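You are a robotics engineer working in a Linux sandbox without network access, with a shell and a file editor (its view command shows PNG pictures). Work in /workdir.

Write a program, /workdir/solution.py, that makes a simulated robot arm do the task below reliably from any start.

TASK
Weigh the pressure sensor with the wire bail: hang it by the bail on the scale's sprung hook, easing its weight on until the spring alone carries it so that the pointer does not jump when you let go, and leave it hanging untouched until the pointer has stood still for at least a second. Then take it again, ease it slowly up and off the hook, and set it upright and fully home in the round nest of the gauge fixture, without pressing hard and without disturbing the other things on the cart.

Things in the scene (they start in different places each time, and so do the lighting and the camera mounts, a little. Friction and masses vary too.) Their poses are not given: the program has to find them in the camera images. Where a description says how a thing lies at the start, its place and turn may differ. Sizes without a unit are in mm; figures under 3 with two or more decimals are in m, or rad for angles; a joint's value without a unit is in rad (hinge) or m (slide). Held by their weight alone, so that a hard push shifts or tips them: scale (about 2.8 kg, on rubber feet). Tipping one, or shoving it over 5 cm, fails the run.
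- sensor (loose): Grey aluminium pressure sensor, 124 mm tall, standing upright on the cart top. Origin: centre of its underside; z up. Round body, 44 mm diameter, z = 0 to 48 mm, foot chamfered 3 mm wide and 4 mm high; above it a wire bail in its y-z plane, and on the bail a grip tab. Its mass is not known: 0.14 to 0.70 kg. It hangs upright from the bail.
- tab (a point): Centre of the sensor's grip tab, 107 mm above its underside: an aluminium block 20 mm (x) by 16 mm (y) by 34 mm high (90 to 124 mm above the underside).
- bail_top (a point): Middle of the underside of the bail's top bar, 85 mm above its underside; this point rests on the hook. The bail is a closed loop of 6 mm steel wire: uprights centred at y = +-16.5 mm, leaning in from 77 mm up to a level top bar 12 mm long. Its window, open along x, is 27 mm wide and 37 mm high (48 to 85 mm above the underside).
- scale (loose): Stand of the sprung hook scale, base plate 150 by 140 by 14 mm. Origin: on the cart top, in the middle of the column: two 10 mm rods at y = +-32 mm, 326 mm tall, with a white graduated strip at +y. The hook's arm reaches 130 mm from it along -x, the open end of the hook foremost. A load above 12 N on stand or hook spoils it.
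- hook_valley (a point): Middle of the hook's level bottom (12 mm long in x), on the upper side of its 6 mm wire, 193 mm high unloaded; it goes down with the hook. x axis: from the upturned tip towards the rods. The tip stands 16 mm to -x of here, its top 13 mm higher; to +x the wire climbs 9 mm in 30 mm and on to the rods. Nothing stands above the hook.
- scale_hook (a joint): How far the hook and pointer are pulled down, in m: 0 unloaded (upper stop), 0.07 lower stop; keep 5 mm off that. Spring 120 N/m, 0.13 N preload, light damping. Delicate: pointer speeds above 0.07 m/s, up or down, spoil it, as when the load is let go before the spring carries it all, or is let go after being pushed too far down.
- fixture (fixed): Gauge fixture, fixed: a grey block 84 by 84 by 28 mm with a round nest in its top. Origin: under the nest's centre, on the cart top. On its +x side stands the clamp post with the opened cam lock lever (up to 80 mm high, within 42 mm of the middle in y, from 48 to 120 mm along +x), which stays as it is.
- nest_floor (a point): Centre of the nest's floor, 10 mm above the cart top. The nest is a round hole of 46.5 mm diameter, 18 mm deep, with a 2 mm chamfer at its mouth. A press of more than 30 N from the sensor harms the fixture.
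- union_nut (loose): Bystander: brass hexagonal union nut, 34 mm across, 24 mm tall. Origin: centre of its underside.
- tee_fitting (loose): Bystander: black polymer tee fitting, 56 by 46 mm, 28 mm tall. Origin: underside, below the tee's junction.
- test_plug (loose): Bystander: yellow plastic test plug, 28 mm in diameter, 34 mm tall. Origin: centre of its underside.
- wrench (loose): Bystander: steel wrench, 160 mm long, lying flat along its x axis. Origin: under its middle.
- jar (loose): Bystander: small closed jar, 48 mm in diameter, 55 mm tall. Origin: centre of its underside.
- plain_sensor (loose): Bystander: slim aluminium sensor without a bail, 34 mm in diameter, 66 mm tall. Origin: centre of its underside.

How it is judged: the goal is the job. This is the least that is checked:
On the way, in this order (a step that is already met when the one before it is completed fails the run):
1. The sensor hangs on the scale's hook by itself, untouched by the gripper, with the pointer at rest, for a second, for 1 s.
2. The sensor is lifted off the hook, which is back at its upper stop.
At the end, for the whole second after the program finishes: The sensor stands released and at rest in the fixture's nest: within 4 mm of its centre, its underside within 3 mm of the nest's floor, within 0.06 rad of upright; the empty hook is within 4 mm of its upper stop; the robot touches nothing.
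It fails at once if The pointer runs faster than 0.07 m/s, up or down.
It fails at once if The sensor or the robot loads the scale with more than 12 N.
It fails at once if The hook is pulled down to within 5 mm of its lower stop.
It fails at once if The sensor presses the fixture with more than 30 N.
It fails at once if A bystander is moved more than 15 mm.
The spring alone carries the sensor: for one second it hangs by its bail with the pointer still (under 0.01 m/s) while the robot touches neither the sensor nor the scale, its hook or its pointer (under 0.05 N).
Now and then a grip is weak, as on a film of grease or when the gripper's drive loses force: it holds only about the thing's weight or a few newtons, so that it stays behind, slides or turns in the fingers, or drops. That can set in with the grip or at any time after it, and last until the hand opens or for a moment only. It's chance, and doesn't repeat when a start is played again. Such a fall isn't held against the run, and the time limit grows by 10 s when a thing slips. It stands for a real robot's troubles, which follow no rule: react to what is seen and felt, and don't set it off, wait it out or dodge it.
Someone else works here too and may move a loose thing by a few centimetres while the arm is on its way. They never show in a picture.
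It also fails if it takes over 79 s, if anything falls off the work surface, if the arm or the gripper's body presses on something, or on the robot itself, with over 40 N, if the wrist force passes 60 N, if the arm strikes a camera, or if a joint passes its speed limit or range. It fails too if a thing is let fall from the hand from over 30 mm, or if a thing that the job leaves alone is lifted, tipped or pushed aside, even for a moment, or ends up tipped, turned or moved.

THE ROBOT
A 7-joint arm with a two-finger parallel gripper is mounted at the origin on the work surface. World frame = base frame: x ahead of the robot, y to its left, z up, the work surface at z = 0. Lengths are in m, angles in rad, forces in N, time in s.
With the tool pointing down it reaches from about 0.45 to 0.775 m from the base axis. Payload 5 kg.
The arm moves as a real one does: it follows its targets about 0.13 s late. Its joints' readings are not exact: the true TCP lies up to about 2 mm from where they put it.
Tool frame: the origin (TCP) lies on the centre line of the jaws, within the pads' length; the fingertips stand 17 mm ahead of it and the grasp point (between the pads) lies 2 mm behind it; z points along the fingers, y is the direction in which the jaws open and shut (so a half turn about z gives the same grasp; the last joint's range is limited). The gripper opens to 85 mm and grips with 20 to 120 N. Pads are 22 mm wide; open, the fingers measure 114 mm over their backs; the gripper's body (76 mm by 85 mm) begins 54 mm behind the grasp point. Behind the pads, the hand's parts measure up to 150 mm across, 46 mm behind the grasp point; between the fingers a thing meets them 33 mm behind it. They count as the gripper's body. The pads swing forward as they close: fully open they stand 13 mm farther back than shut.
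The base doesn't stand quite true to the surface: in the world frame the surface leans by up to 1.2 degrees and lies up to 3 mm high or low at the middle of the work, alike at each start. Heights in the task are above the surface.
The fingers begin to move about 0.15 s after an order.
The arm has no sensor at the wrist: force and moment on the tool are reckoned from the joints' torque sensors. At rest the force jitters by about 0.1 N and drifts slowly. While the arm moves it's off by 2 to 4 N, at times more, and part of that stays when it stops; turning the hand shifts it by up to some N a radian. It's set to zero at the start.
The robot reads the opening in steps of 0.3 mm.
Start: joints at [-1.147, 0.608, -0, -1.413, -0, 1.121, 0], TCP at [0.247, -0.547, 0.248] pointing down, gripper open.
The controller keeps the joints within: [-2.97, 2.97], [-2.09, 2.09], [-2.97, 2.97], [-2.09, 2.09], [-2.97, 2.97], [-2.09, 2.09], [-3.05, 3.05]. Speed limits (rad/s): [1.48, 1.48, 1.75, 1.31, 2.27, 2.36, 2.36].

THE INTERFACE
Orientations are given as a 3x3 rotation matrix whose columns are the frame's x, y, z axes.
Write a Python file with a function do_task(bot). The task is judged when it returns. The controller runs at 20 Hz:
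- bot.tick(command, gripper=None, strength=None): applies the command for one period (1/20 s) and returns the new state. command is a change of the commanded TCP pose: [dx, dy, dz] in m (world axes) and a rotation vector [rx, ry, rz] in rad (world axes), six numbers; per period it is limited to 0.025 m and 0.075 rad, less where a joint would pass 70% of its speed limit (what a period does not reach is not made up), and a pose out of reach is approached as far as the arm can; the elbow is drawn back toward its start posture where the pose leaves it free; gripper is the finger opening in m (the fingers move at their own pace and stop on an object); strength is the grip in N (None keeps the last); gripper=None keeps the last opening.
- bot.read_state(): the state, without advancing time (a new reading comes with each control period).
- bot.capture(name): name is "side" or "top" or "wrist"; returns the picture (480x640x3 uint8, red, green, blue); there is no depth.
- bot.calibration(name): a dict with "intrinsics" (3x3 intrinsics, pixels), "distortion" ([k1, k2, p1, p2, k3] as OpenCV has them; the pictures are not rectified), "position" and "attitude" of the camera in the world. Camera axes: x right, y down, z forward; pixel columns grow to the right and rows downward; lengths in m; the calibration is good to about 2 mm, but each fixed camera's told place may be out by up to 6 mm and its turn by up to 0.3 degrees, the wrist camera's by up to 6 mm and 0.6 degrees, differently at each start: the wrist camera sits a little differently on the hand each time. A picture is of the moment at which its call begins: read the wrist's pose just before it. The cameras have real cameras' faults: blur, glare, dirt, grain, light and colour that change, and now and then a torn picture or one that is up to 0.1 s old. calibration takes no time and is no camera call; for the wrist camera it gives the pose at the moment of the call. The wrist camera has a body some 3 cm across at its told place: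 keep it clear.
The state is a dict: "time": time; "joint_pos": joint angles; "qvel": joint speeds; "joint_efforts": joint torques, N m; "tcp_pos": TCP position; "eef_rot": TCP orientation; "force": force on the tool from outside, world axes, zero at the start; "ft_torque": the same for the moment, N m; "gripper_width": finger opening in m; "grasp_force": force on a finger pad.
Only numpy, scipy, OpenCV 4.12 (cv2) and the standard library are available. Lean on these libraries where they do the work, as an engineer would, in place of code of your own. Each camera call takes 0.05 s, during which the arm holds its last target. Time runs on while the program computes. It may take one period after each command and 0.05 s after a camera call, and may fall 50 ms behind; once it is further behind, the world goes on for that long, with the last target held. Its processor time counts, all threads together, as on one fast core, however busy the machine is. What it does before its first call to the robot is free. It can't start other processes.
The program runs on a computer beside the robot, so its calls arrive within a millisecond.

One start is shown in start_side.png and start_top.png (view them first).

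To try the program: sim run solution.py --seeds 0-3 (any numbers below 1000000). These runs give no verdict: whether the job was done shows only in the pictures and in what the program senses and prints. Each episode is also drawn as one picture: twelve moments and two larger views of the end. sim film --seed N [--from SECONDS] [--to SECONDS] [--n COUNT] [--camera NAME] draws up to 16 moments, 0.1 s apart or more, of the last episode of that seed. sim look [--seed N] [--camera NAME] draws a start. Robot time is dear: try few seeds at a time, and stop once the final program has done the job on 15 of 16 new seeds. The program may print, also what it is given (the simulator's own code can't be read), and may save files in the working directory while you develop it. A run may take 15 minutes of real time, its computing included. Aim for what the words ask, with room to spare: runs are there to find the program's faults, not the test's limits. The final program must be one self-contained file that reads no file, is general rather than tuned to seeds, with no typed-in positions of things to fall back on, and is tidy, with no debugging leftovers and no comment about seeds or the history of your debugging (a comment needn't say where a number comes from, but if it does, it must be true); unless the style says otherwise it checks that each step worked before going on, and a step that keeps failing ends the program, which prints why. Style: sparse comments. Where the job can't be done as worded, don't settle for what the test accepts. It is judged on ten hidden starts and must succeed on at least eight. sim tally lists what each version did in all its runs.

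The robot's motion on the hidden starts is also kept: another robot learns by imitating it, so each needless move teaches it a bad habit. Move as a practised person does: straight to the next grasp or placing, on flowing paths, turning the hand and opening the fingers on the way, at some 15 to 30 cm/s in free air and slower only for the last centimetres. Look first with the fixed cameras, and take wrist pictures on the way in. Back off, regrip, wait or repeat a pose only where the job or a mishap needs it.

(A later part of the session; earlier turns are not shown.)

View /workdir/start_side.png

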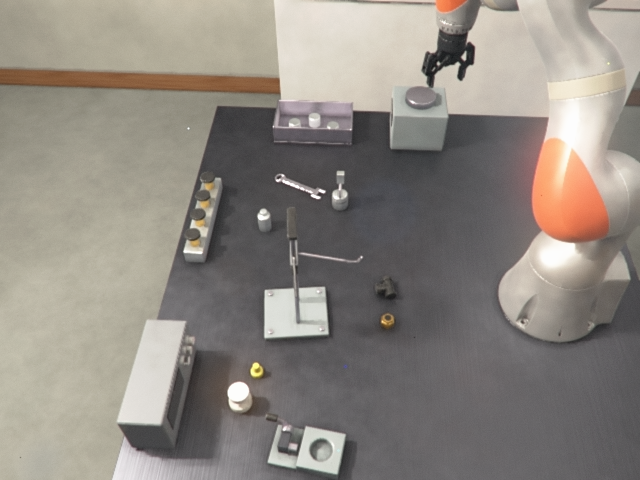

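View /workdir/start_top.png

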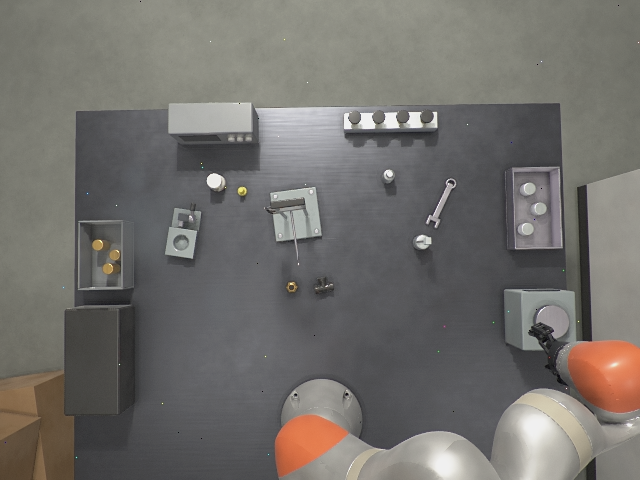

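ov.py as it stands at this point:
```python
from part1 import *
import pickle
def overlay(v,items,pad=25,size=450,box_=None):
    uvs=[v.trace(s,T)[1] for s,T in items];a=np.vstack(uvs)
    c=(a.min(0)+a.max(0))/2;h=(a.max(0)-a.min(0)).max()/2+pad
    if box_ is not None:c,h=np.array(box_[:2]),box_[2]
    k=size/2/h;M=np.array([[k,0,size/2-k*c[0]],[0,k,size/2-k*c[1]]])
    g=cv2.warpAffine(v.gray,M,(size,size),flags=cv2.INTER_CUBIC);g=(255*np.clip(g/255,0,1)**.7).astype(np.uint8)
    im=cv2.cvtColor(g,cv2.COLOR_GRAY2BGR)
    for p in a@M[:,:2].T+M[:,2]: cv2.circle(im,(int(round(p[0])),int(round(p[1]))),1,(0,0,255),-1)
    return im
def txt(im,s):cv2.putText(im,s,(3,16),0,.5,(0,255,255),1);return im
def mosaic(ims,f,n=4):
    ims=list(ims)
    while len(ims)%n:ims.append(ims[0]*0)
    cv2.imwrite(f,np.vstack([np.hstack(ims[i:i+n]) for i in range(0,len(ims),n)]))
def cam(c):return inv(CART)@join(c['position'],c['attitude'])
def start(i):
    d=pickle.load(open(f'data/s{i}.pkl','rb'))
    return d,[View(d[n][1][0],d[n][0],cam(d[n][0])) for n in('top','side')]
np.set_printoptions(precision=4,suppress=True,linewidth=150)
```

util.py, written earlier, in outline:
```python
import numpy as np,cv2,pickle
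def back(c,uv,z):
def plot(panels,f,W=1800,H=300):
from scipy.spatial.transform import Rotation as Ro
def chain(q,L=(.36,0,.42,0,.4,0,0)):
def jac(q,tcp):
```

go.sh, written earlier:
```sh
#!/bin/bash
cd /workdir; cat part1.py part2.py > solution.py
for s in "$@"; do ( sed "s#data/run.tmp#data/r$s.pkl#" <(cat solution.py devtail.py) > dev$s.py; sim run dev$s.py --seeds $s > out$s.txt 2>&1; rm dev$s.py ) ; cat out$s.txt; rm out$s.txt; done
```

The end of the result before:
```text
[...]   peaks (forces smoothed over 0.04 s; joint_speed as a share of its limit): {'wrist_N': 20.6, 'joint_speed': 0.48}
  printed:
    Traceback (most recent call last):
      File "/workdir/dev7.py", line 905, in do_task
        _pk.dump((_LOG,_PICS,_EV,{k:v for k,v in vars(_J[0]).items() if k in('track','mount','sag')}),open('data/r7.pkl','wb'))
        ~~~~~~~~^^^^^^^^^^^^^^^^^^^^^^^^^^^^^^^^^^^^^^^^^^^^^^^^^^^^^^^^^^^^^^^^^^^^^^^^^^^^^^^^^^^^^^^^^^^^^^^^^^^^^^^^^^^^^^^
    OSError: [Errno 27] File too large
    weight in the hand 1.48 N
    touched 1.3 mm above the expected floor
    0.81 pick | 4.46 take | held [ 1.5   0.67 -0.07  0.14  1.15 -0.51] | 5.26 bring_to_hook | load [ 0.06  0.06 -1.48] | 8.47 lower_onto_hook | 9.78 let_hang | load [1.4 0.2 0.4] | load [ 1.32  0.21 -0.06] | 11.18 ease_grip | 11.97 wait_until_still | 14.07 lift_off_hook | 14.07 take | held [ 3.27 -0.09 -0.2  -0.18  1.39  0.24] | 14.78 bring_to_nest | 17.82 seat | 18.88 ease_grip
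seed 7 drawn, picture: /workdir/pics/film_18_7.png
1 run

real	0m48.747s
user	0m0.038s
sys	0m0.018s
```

```bash
cd /workdir; ls -la data/r7.pkl; python3 - <<'E'
s=open('devtail.py').read()
s=s.replace("        _pk.dump(","        for p in _PICS:p['im']=cv2.imencode('.jpg',np.asarray(p['im']).mean(2).round().astype(np.uint8),[1,95])[1]\n        _pk.dump(")
open('devtail.py','w').write(s)
E
./go.sh 5 11 & sleep 1; wait
```

View /workdir/pics/film_18_7.png

```text
-rw-r--r-- 1 agent agent 67108864 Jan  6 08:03 data/r7.pkl
seed 5: ran (23.22 s, 1.18 s of it while the program computed)
  peaks (forces smoothed over 0.04 s; joint_speed as a share of its limit): {'wrist_N': 20.6, 'joint_speed': 0.48}
  printed:
    weight in the hand 3.17 N
    touched 0.3 mm above the expected floor
    0.76 pick | 5.66 take | held [-0.04  0.86 -0.41 -0.   -0.14  0.01] | 6.46 bring_to_hook | load [ 0.09  0.05 -3.17] | 9.17 lower_onto_hook | 10.82 let_hang | load [ 3.25 -0.07 -0.02] | 11.47 ease_grip | 12.27 wait_until_still | 14.37 lift_off_hook | 14.37 take | held [1.86 0.29 0.65 0.01 1.14 0.07] | 15.07 bring_to_nest | 18.92 seat | 20.07 ease_grip
seed 5 drawn, picture: /workdir/pics/film_19_5.png
1 run
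seed 11: ran (24.51 s, 1.11 s of it while the program computed)
  peaks (forces smoothed over 0.04 s; joint_speed as a share of its limit): {'wrist_N': 21.73, 'joint_speed': 0.51}
  printed:
    weight in the hand 2.63 N
    touched 1.8 mm above the expected floor
    0.78 pick | 5.62 take | held [ 1.19  0.76 -0.35 -0.21  0.75 -0.15] | 6.42 bring_to_hook | load [-0.04  0.15 -2.63] | 10.64 lower_onto_hook | 12.19 let_hang | load [2.69 0.24 0.59] | load [ 2.64  0.18 -0.12] | 13.64 ease_grip | 14.49 wait_until_still | 16.59 lift_off_hook | 16.59 take | held [ 2.14  0.72 -1.91 -0.42 -0.64  0.62] | 17.29 bring_to_nest | 20.34 seat | 21.34 ease_grip
seed 11 drawn, picture: /workdir/pics/film_20_11.png
1 run
```

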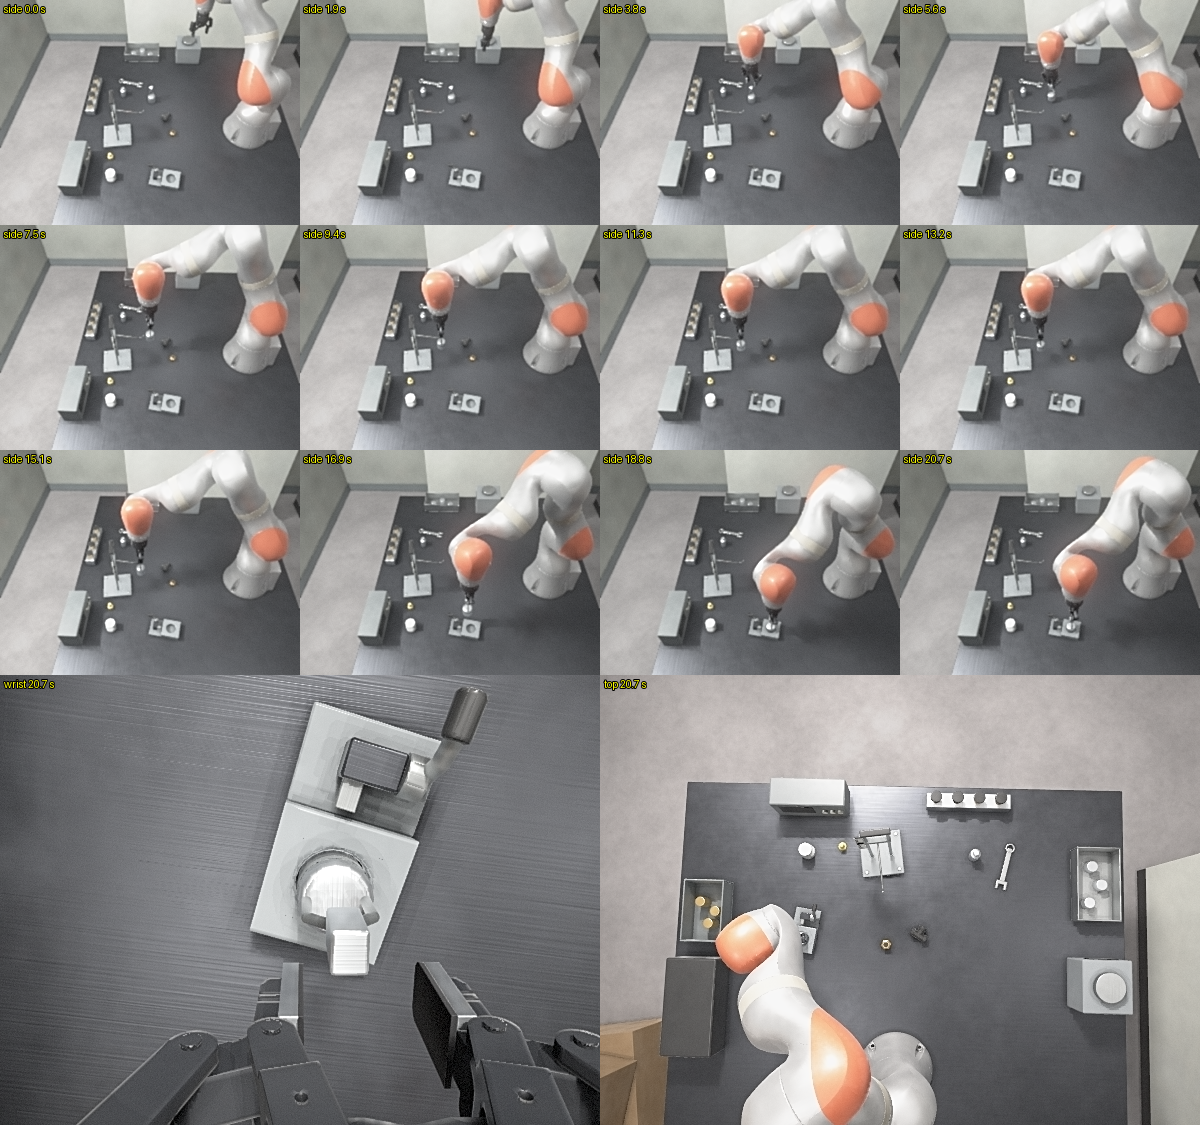

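```bash
cd /workdir; cat > rv.py <<'E'
from ov import *
import sys,solution as S
from util import plot
def load(s):return pickle.load(open(f'data/r{s}.pkl','rb'))
def view(p):
    g=cv2.imdecode(p['im'],0);return S.View(np.dstack([g]*3),p['c'],p.get('pose',cam(p['c'])))
if __name__=='__main__':
  L,P,E,X=load(sys.argv[1]);a,b=map(float,sys.argv[2:4]);ims=[]
  P=[p for p in P if a<=p['st']['time']<=b and 'pose' in p]
  for p in P:
    o='%.2f '%p['st']['time']+str((p['hand'][:3,3]*1e3).round(1))
    if 'hT' in p:o+=' held %.2f '%p['hs']+str(np.r_[apply(p['hT'],S.GRASP)*1e3,np.degrees(Rotation.from_matrix(np.diag([1,-1,-1.])@p['hT'][:3,:3]).as_rotvec())].round(1))
    if 'thing' in p:
        v=view(p);v.hide(S.finger_parts(p['st']['gripper_width']),p['hand'])
        if 'hT' in p:v.hide(S.SENSOR.parts,p['hand']@p['hT'])
        o+=' %s %s %.3f s%.2f %d'%(p['thing'],(apply(p['fit'],p['key'])*1e3).round(1),yaw_of(p['fit']),v.support(getattr(S,p['thing']),p['fit']),p['sure'])
    print(o)
  for p in P[::max(1,-(-len(P)//9))] if len(sys.argv)<5 else [min(P,key=lambda p:abs(p['st']['time']-float(t))) for t in sys.argv[4:]]:
    v=view(p);it=[]
    if 'thing' in p:it.append((getattr(S,p['thing']),p['T']))
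    if 'hT' in p:it.append((S.SENSOR,p['hand']@p['hT']))
    try:ims.append(txt(overlay(v,it,0,640,(350,240,240)),'%.2f'%p['st']['time']))
    except ValueError:ims.append(cv2.cvtColor(cv2.resize(v.gray,(640,640)).astype(np.uint8),8))
  mosaic(ims,'z.png',3)
  L=[l for l in L if a<=l['time']<=b] if len(sys.argv)<5 else L
  g=lambda k:np.array([l[k] for l in L]);t=g('time');p=g('tcp_pos')
  plot([('F',t,g('force')),('xyz',t,p),('speed',t[1:],norm(np.diff(p,axis=0),axis=1)/np.diff(t)),('yaw',t,g('pose')[:,3]),('w, gf',t,np.c_[g('gripper_width')*1e3,g('grasp_force')])],'pl.png',H=240)
E
python3 rv.py 11 0 30 4.6 5.4 6.3 9 9.5 10.4 11.4 16 20.2
```

View /workdir/z.png

View /workdir/pl.png

```text
0.93 [ 245.6 -545.   245.3] SENSOR [531.  347.9 107. ] 1.617 s0.00 0
1.12 [ 250.4 -529.5  246.5] SENSOR [531.  347.9 107. ] 1.617 s0.00 0
1.32 [ 260.3 -497.6  248.9] SENSOR [531.  347.9 107. ] 1.617 s0.00 0
1.52 [ 272.9 -456.7  252. ] SENSOR [531.  347.9 107. ] 1.617 s0.00 0
1.73 [ 287.  -410.7  255.3] SENSOR [531.  347.9 107. ] 1.617 s0.00 0
1.93 [ 302.6 -360.1  259. ] SENSOR [531.  347.9 107. ] 1.617 s0.00 0
2.12 [ 318.8 -307.   262.9] SENSOR [531.  347.9 107. ] 1.617 s0.00 0
2.33 [ 335.1 -253.8  266.8] SENSOR [531.  347.9 107. ] 1.617 s0.00 0
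2.52 [ 351.3 -200.6  270.6] SENSOR [531.  347.9 107. ] 1.617 s0.00 0
2.73 [ 367.6 -147.4  274.5] SENSOR [531.  347.9 107. ] 1.617 s0.00 0
2.92 [384.  -94.4 276.4] SENSOR [531.  347.9 107. ] 1.617 s0.00 0
3.12 [401.  -41.8 270.4] SENSOR [531.  347.9 107. ] 1.617 s0.00 0
3.33 [418.3  10.1 260.6] SENSOR [531.  347.9 107. ] 1.617 s0.00 0
3.52 [435.6  61.9 249.5] SENSOR [531.  347.9 107. ] 1.617 s0.00 0
3.73 [453.  113.6 238.1] SENSOR [531.  347.9 107. ] 1.617 s0.00 0
3.92 [470.3 165.4 226.4] SENSOR [531.  347.9 107. ] 1.617 s0.00 0
4.12 [487.7 217.2 214.8] SENSOR [531.  347.9 107. ] 1.617 s0.00 0
4.33 [504.  265.9 203.7] SENSOR [528.9 329.5 107. ] 1.759 s0.41 0
4.53 [517.5 304.3 188.5] SENSOR [528.9 348.7 107. ] 1.492 s0.42 0
4.72 [525.5 327.3 171.6] SENSOR [529.2 349.7 107. ] 1.713 s0.50 0
4.92 [528.1 343.6 159.8] SENSOR [529.5 349.9 107. ] 1.672 s0.51 1
5.12 [529.  348.7 150.3] SENSOR [529.5 349.9 107. ] 1.660 s0.50 1
5.33 [529.2 349.5 133.4] SENSOR [529.7 350.  107. ] 1.672 s0.46 1
5.53 [529.4 349.7 120.8] SENSOR [529.9 350.  107. ] 1.665 s0.45 1
6.38 [529.7 350.  110.1] held 0.50 [ 1.2  0.8 -0.3 -0.2  0.8 -0.1]
6.58 [529.6 349.9 111.6] held 0.50 [ 0.5  0.8 -1.3 -0.2  0.2 -0.1] SCALE_FRONT [420.1 -72.4 193. ] -0.032 s0.00 0
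6.78 [529.5 349.8 127.9] held 0.48 [ 0.5  0.8 -1.1 -0.2  0.1  0. ] SCALE_FRONT [420.1 -72.4 193. ] -0.032 s0.00 0
6.97 [529.6 349.6 161.2] held 0.49 [ 0.6  0.9 -1.5 -0.   0.1 -0.3] SCALE_FRONT [420.1 -72.4 193. ] -0.032 s0.00 0
7.17 [524.8 338.3 194.4] held 0.48 [ 0.8  0.9 -1.9 -0.1  0.1 -0.3] SCALE_FRONT [420.1 -72.4 193. ] -0.032 s0.00 0
7.38 [512.9 309.7 205.7] held 0.47 [ 0.7  1.1 -1.9 -0.   0.  -0.7] SCALE_FRONT [420.1 -72.4 193. ] -0.032 s0.00 0
7.58 [499.1 276.7 210.8] held 0.48 [ 1.5  1.  -1.4 -0.   0.6 -0.8] SCALE_FRONT [420.1 -72.4 193. ] -0.032 s0.00 0
7.78 [484.5 241.6 214.9] held 0.45 [ 1.8  0.9 -1.6 -0.1  0.7 -1. ] SCALE_FRONT [420.1 -72.4 193. ] -0.032 s0.00 0
7.97 [469.7 206.3 218.5] held 0.40 [ 0.4  0.8 -1.5 -0.2 -0.4 -0.6] SCALE_FRONT [420.1 -72.4 193. ] -0.032 s0.00 0
8.18 [455.3 171.9 221.9] held 0.39 [ 0.5  0.7 -1.7 -0.3 -0.2 -0.4] SCALE_FRONT [420.1 -72.4 193. ] -0.032 s0.00 0
8.38 [441.4 138.8 225.2] held 0.41 [ 0.6  0.5 -2.  -0.3  0.  -0.2] SCALE_FRONT [420.1 -72.4 193. ] -0.032 s0.39 0
8.57 [428.  106.7 228.2] held 0.46 [ 0.6  0.4 -2.3 -0.3  0.  -0.2] SCALE_FRONT [420.1 -72.4 193. ] -0.032 s0.43 0
8.78 [415.1  75.7 231.1] held 0.48 [ 0.6  0.5 -2.4 -0.2 -0.  -0.2] SCALE_FRONT [420.1 -72.4 193. ] -0.032 s0.41 0
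8.97 [402.6  45.6 233.7] held 0.51 [ 0.5  0.5 -2.5 -0.2 -0.  -0.2] SCALE_FRONT [420.1 -72.4 193. ] -0.032 s0.39 0
9.18 [391.5  13.6 235.9] held 0.56 [ 0.5  0.5 -2.5 -0.2  0.  -0.3] SCALE_FRONT [420.1 -72.4 193. ] -0.032 s0.36 0
9.38 [384.8 -14.8 237. ] held 0.57 [ 0.6  0.5 -2.4 -0.2  0.1 -0.3] SCALE_FRONT [417.4 -72.  193. ] -0.046 s0.57 0
9.69 [381.1 -43.5 237.3] held 0.57 [ 0.7  0.5 -2.3 -0.2  0.1 -0.4] SCALE_FRONT [417.6 -71.8 193. ] -0.043 s0.57 1
9.89 [378.  -65.2 237.5] held 0.56 [ 0.7  0.5 -2.3 -0.2  0.1 -0.4] SCALE_FRONT [417.4 -70.9 193. ] -0.041 s0.56 1
9.99 [377.2 -69.5 237.5] held 0.56 [ 0.6  0.5 -2.2 -0.2  0.1 -0.4] SCALE_FRONT [417.6 -70.5 193. ] -0.042 s0.56 1
10.04 [377.  -70.1 237.5] held 0.56 [ 0.6  0.5 -2.4 -0.2  0.1 -0.4] SCALE_FRONT [417.6 -70.4 193. ] -0.041 s0.55 1
10.09 [377.  -70.4 237.6] held 0.56 [ 0.6  0.5 -2.4 -0.2  0.1 -0.4] SCALE_FRONT [417.6 -70.3 193. ] -0.041 s0.55 1
10.14 [376.9 -70.6 237.6] held 0.57 [ 0.7  0.5 -2.4 -0.2  0.2 -0.3] SCALE_FRONT [417.6 -70.3 193. ] -0.041 s0.55 1
10.19 [376.9 -70.6 237.6] held 0.57 [ 0.5  0.5 -2.4 -0.2  0.1 -0.3] SCALE_FRONT [417.6 -70.3 193. ] -0.040 s0.55 1
10.24 [376.9 -70.7 237.6] held 0.57 [ 0.6  0.5 -2.4 -0.2  0.1 -0.3] SCALE_FRONT [417.6 -70.3 193. ] -0.040 s0.55 1
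10.29 [376.9 -70.7 237.6] held 0.56 [ 0.5  0.5 -2.4 -0.2  0.1 -0.3] SCALE_FRONT [417.6 -70.4 193. ] -0.040 s0.55 1
10.34 [376.9 -70.7 237.6] held 0.56 [ 0.6  0.5 -2.5 -0.2  0.1 -0.2] SCALE_FRONT [417.7 -70.3 193. ] -0.042 s0.55 1
10.39 [376.9 -70.7 237.6] held 0.56 [ 0.5  0.5 -2.4 -0.2  0.1 -0.3] SCALE_FRONT [417.7 -70.4 193. ] -0.041 s0.55 1
10.44 [376.9 -70.7 237.6] held 0.57 [ 0.6  0.5 -2.4 -0.2  0.1 -0.3] SCALE_FRONT [417.6 -70.3 193. ] -0.040 s0.55 1
10.49 [376.9 -70.7 237.6] held 0.56 [ 0.6  0.5 -2.4 -0.2  0.1 -0.3] SCALE_FRONT [417.6 -70.3 193. ] -0.041 s0.55 1
10.54 [376.9 -70.7 237.6] held 0.57 [ 0.5  0.5 -2.4 -0.2  0.1 -0.2] SCALE_FRONT [417.6 -70.3 193. ] -0.040 s0.55 1
10.59 [376.9 -70.7 237.6] held 0.57 [ 0.6  0.5 -2.5 -0.2  0.1 -0.3] SCALE_FRONT [417.6 -70.3 193. ] -0.041 s0.55 1
10.84 [380.6 -69.5 237.5] held 0.56 [ 0.7  0.5 -2.4 -0.2  0.2 -0.3]
11.09 [398.9 -69.3 237.4] held 0.50 [ 0.8  0.5 -2.1 -0.2  0.2 -0.4]
11.34 [413.2 -69.6 228.1] held 0.48 [ 0.7  0.5 -1.9 -0.2  0.  -0.4]
11.59 [415.8 -69.7 218.1] held 0.49 [ 0.7  0.5 -1.8 -0.2  0.1 -0.4]
11.84 [416.7 -69.7 208.6] held 0.49 [ 0.6  0.5 -1.7 -0.2 -0.  -0.4]
12.09 [417.1 -69.7 199.2] held 0.49 [ 0.6  0.5 -1.9 -0.2 -0.1 -0.5]
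14.49 [417.1 -69.7 200.3]
14.59 [417.1 -69.7 200.3]
14.69 [417.1 -69.7 200.3]
14.79 [417.1 -69.7 200.3]
14.89 [417.1 -69.7 200.3]
14.99 [417.1 -69.7 200.3]
15.09 [417.1 -69.7 200.3]
15.19 [417.1 -69.7 200.3]
15.29 [417.1 -69.7 200.3]
15.39 [417.1 -69.7 200.3]
15.49 [417.1 -69.7 200.3]
15.59 [417.1 -69.7 200.3]
15.69 [417.1 -69.7 200.3]
15.79 [417.1 -69.7 200.3]
15.89 [417.1 -69.7 200.3]
15.99 [417.1 -69.7 200.3]
16.09 [417.1 -69.7 200.3]
16.19 [417.1 -69.7 200.3]
16.29 [417.1 -69.7 200.3]
16.39 [417.1 -69.7 200.3]
16.49 [417.1 -69.7 200.3]
17.24 [417.1 -69.7 200.3] held 0.38 [ 2.1  0.7 -1.9 -0.4 -0.6  0.6]
17.44 [417.1 -69.7 201.7] held 0.49 [ 4.5  0.6 -0.7 -0.5  0.9  0.3] FIXTURE [ 468.4 -287.2   28. ] -0.002 s0.46 0
17.64 [417.1 -69.7 208.4] held 0.47 [ 4.4  0.4 -0.3 -0.6  0.8  0.2] FIXTURE [ 468.4 -287.2   28. ] -0.002 s0.45 0
17.84 [417.1 -69.7 216. ] held 0.48 [ 4.3  0.6 -0.  -0.5  0.8  0.1] FIXTURE [ 468.4 -287.2   28. ] -0.002 s0.46 0
18.04 [417.  -69.7 224. ] held 0.48 [ 4.2  0.4  0.2 -0.5  0.8 -0. ] FIXTURE [ 468.4 -287.2   28. ] -0.002 s0.49 0
18.24 [413.9 -69.6 235.6] held 0.46 [ 4.1  0.4  0.4 -0.5  0.8 -0.2] FIXTURE [ 468.4 -287.2   28. ] -0.002 s0.47 0
18.44 [397.2 -69.9 241.3] held 0.45 [ 4.   0.3  0.6 -0.6  0.8 -0.1] FIXTURE [ 468.4 -287.2   28. ] -0.002 s0.46 0
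18.64 [378.6 -82.1 242.7] held 0.47 [ 4.   0.1  0.7 -0.8  1.   0.1] FIXTURE [ 468.4 -287.2   28. ] -0.002 s0.47 0
18.84 [ 375.8 -114.   241.5] held 0.49 [ 3.9  0.   1.  -0.8  0.9  0.2] FIXTURE [ 468.4 -287.2   28. ] -0.002 s0.43 0
19.04 [ 394.7 -158.4  235.5] held 0.48 [ 3.9 -0.   1.1 -0.9  1.2  0.3] FIXTURE [ 466.1 -288.6   28. ] 0.003 s0.60 0
19.24 [ 418.8 -203.7  228. ] held 0.48 [ 4.1 -0.1  1.1 -0.9  1.1  0.4] FIXTURE [ 466.2 -287.8   28. ] 0.001 s0.57 1
19.44 [ 441.1 -244.5  220.1] held 0.48 [ 4.  -0.1  1.1 -1.   1.   0.6] FIXTURE [ 466.4 -287.3   28. ] 0.006 s0.60 1
19.64 [ 457.2 -273.4  200.3] held 0.47 [ 4.1 -0.1  1.2 -1.   1.   0.7] FIXTURE [ 466.2 -286.8   28. ] 0.014 s0.62 1
19.84 [ 461.8 -281.6  176.3] held 0.48 [ 4.  -0.1  1.3 -1.   1.   0.7] FIXTURE [ 466.4 -286.5   28. ] 0.014 s0.58 1
20.04 [ 463.2 -283.8  161. ] held 0.46 [ 4.  -0.2  1.3 -1.   0.9  0.6] FIXTURE [ 466.3 -286.5   28. ] 0.015 s0.57 1
20.24 [ 463.7 -284.4  149.9] held 0.47 [ 4.  -0.2  1.3 -1.   0.8  0.5] FIXTURE [ 466.4 -286.4   28. ] 0.021 s0.57 1
```

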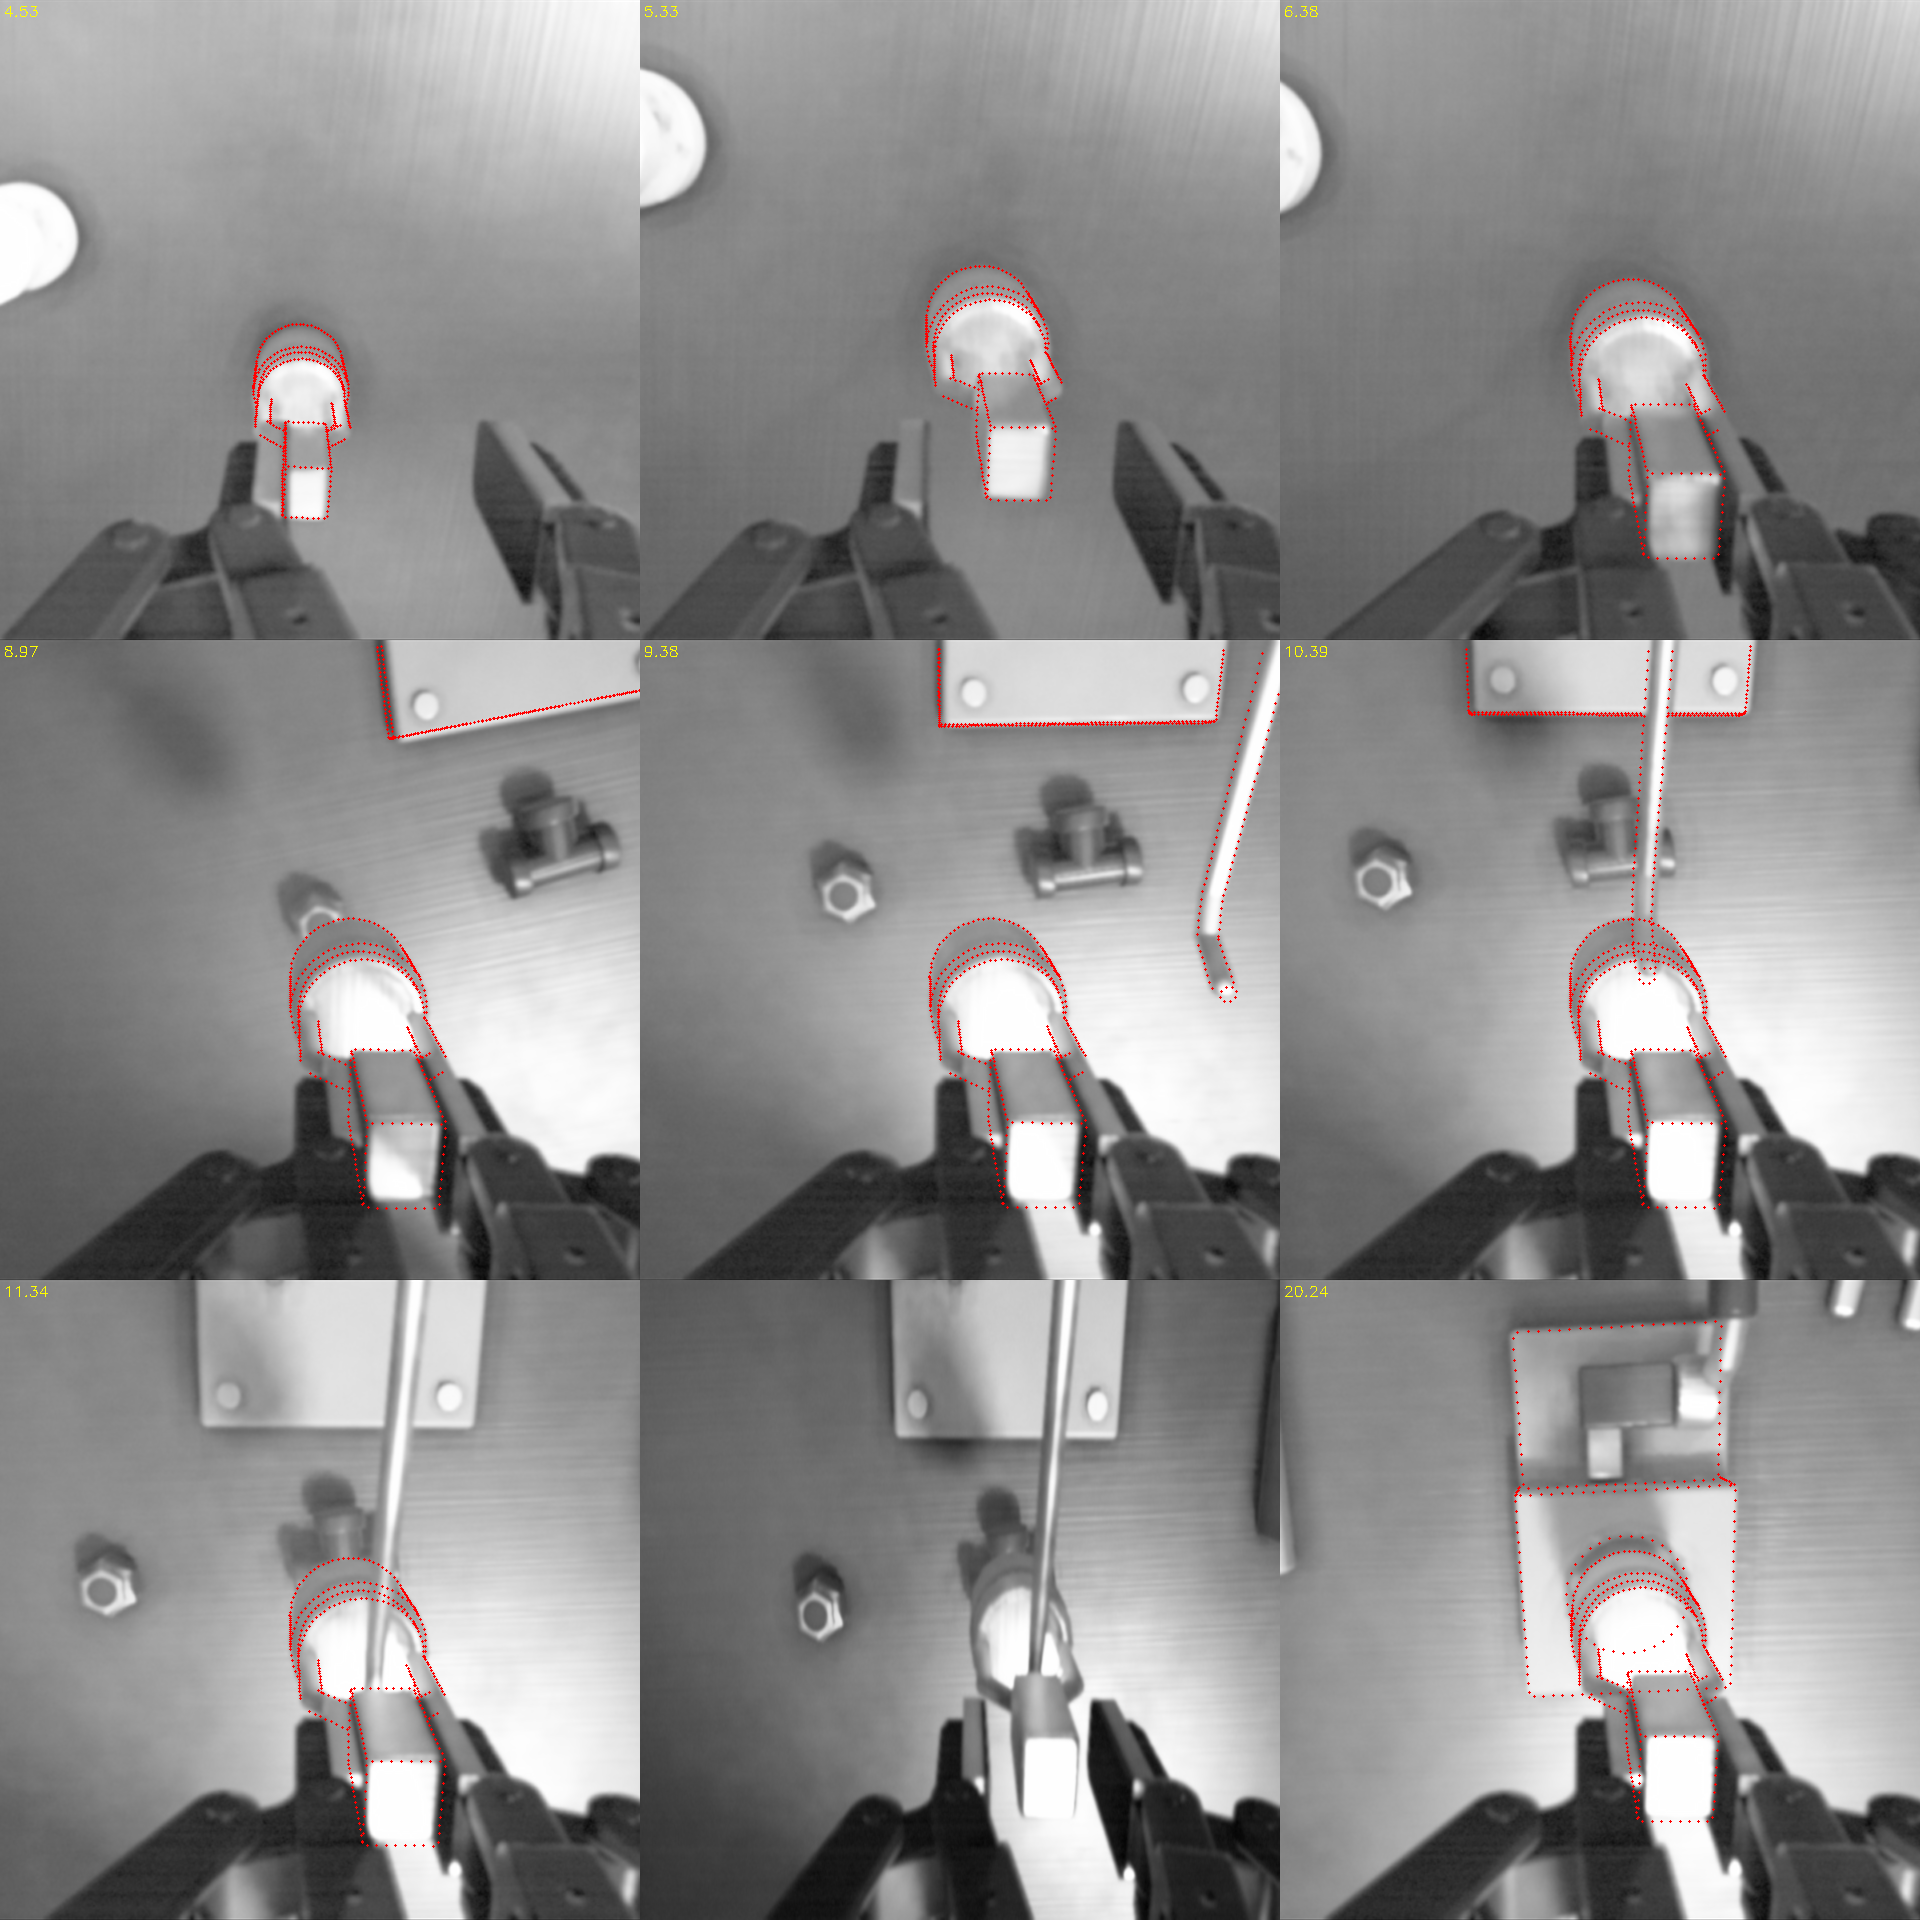

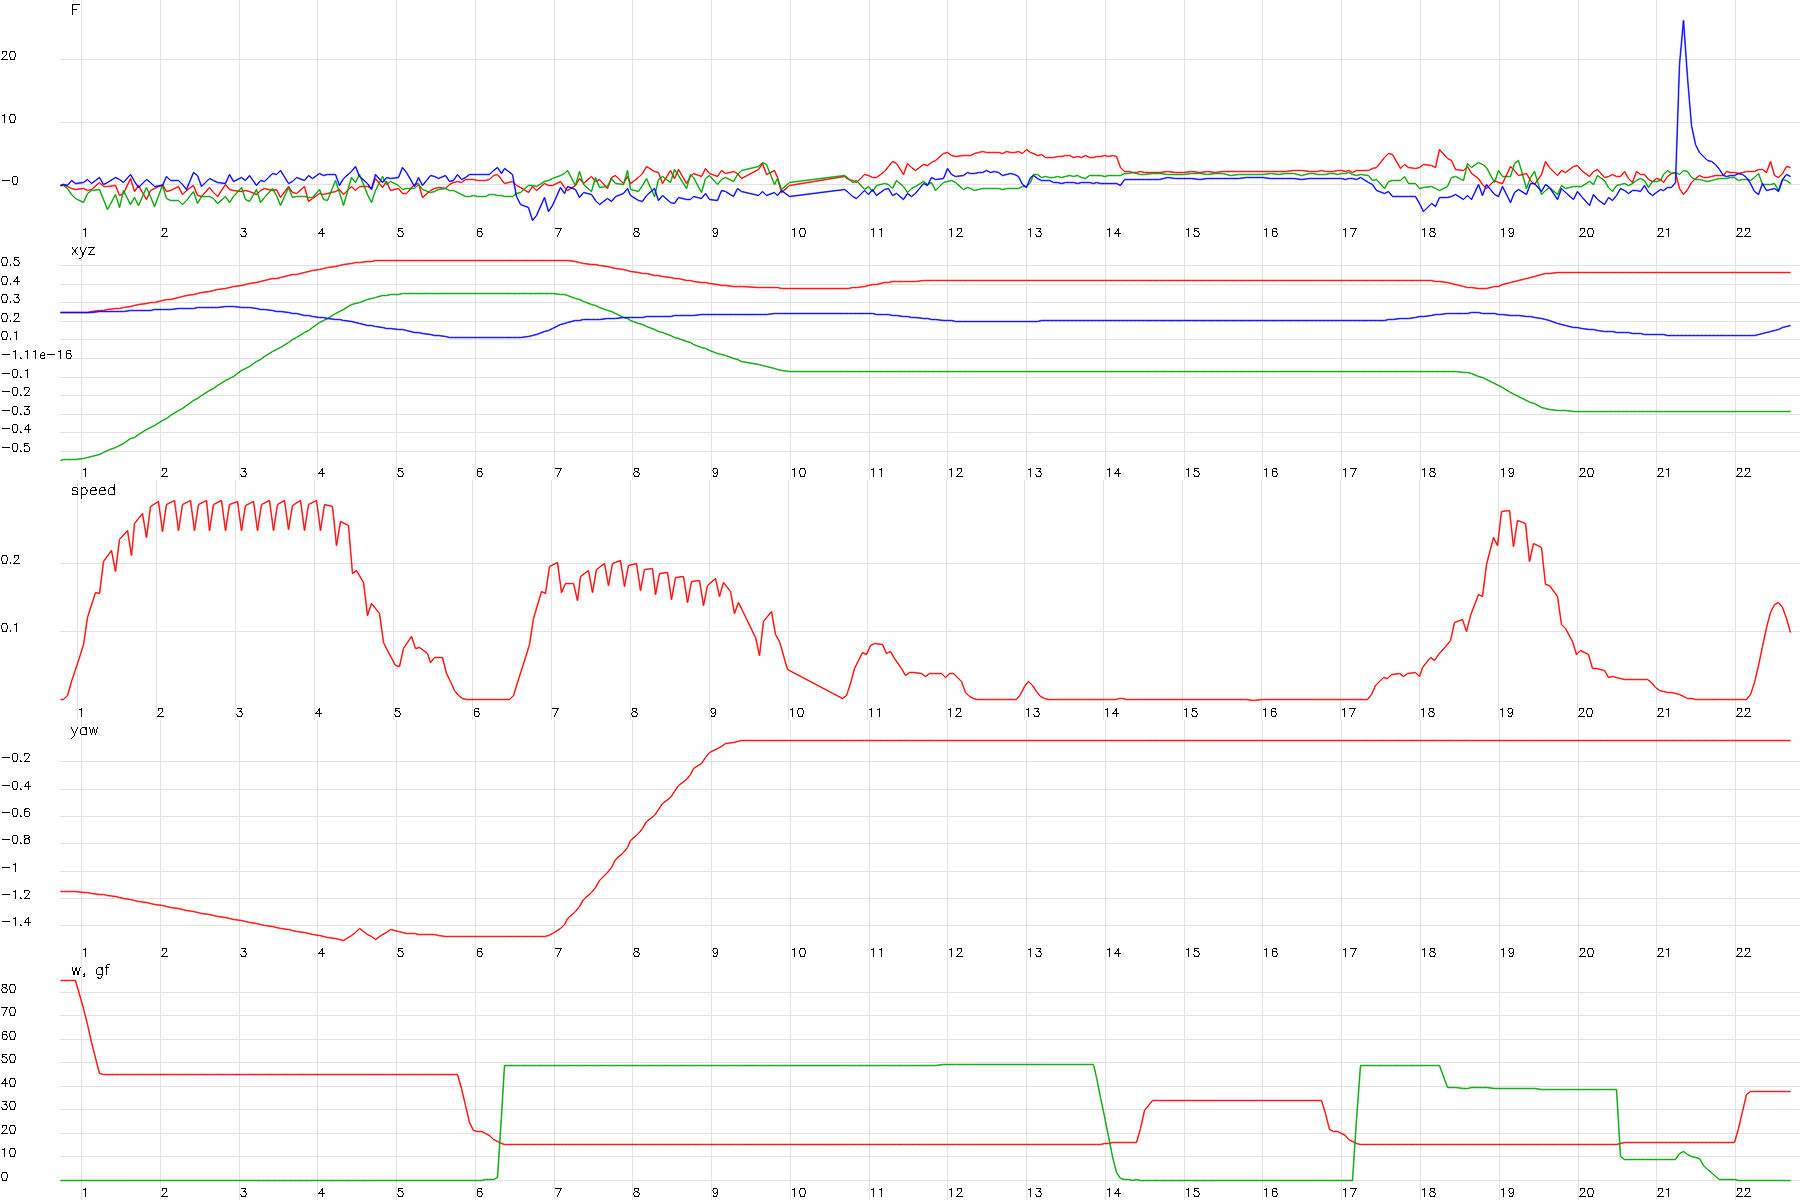

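```bash
cd /workdir; cat > tr.py <<'E'
from rv import *
for s in sys.argv[1:]:
  L,P,E,X=load(s);tr=X['track'];a=np.array([t[:3] for t in tr]);print(s,(a[:,1]-a[:,1].mean()).round(1),'\n',(a[:,2]-a[:,2].mean()).round(1))
  print(np.degrees([Rotation.from_matrix(t[3][:3,:3]).as_euler('ZYX')[1] for t in tr]).round(1));print(np.degrees([Rotation.from_matrix(t[3][:3,:3]).as_euler('ZYX')[2] for t in tr]).round(1))
  t0=[float(e.split()[0]) for e in E if 'ease' in e][0];print([(round(l['g']*1e3,3),round(float(l['grasp_force']),2)) for l in L if t0<l['time']<t0+1.1])
E
python3 tr.py 5 11| sed 's/np.float64//g'
```

```text
5 [-0.2  0.8  0.6 -0.3 -0.2 -0.   0.   0.4 -0.3  0.1  0.  -0.3  0.1 -0.3 -0.1  0.  -0.1  0.1  0.  -0.2 -0.3] 
 [-0.4  0.7  0.6 -0.1  0.1  0.   0.1  0.3 -0.2  0.2 -0.1 -0.  -0.1 -0.3 -0.1 -0.2 -0.2 -0.2 -0.1 -0.1  0. ]
[1.1 2.  1.7 1.2 1.1 1.1 0.8 1.6 1.3 0.9 1.1 1.  1.  1.  1.2 1.4 1.  1.  1.  0.9 1.2]
[1.2 2.3 2.2 1.5 0.7 1.2 2.3 2.1 1.7 1.1 1.2 2.  2.2 1.9 1.3 1.5 1.7 2.  2.  1.6 1.5]
[(15.012, 49.21), ((15.172), 49.21), ((15.332), 49.21), ((15.492), 49.21), ((15.652), 43.66), ((15.812), 35.23), ((15.939), 26.86), ((16.022), 18.47), ((16.074), 10.06), ((16.096), 3.33), ((16.098), 0.05), (34.0, 0.06), (34.0, 0.06), (34.0, 0.05), (34.0, 0.0), (34.0, 0.0), (34.0, 0.0), (34.0, 0.0), (34.0, 0.0)]
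11 [-0.4 -0.2 -0.1  0.2  0.   0.1 -0.1 -0.   0.   0.2  0.  -0.  -0.1 -0.1  0.   0.  -0.   0.2  0.1  0.1  0. ] 
 [-2.3 -0.7  0.4  0.9 -0.3 -0.7  0.2  0.6  0.   0.4  0.2  0.1  0.  -0.3  0.1  0.  -0.1  0.5  0.4  0.3  0.1]
[ 0.1  0.3 -0.5 -0.4 -0.3 -0.1 -0.6 -0.7 -0.3 -0.3 -0.4 -0.5 -0.4 -0.4 -0.5 -0.5 -0.5 -0.5 -0.5 -0.5 -0.5]
[-0.8 -1.2 -1.3 -1.1 -0.7 -0.7 -1.2 -1.2 -1.  -0.8 -0.9 -1.1 -1.1 -1.  -0.9 -1.  -0.9 -1.  -1.  -0.9 -0.9]
[(14.0, 49.16), (15.012, 49.16), ((15.172), 49.16), ((15.332), 49.16), ((15.492), 49.16), ((15.652), 43.67), ((15.812), 35.36), ((15.94), 26.96), ((16.023), 18.55), ((16.076), 10.16), ((16.098), 3.34), ((16.1), 0.52), ((16.103), 0.0), (34.0, 0.05), (34.0, 0.0), (34.0, 0.03), (34.0, 0.0), (34.0, 0.0), (34.0, 0.0), (34.0, 0.0)]
```

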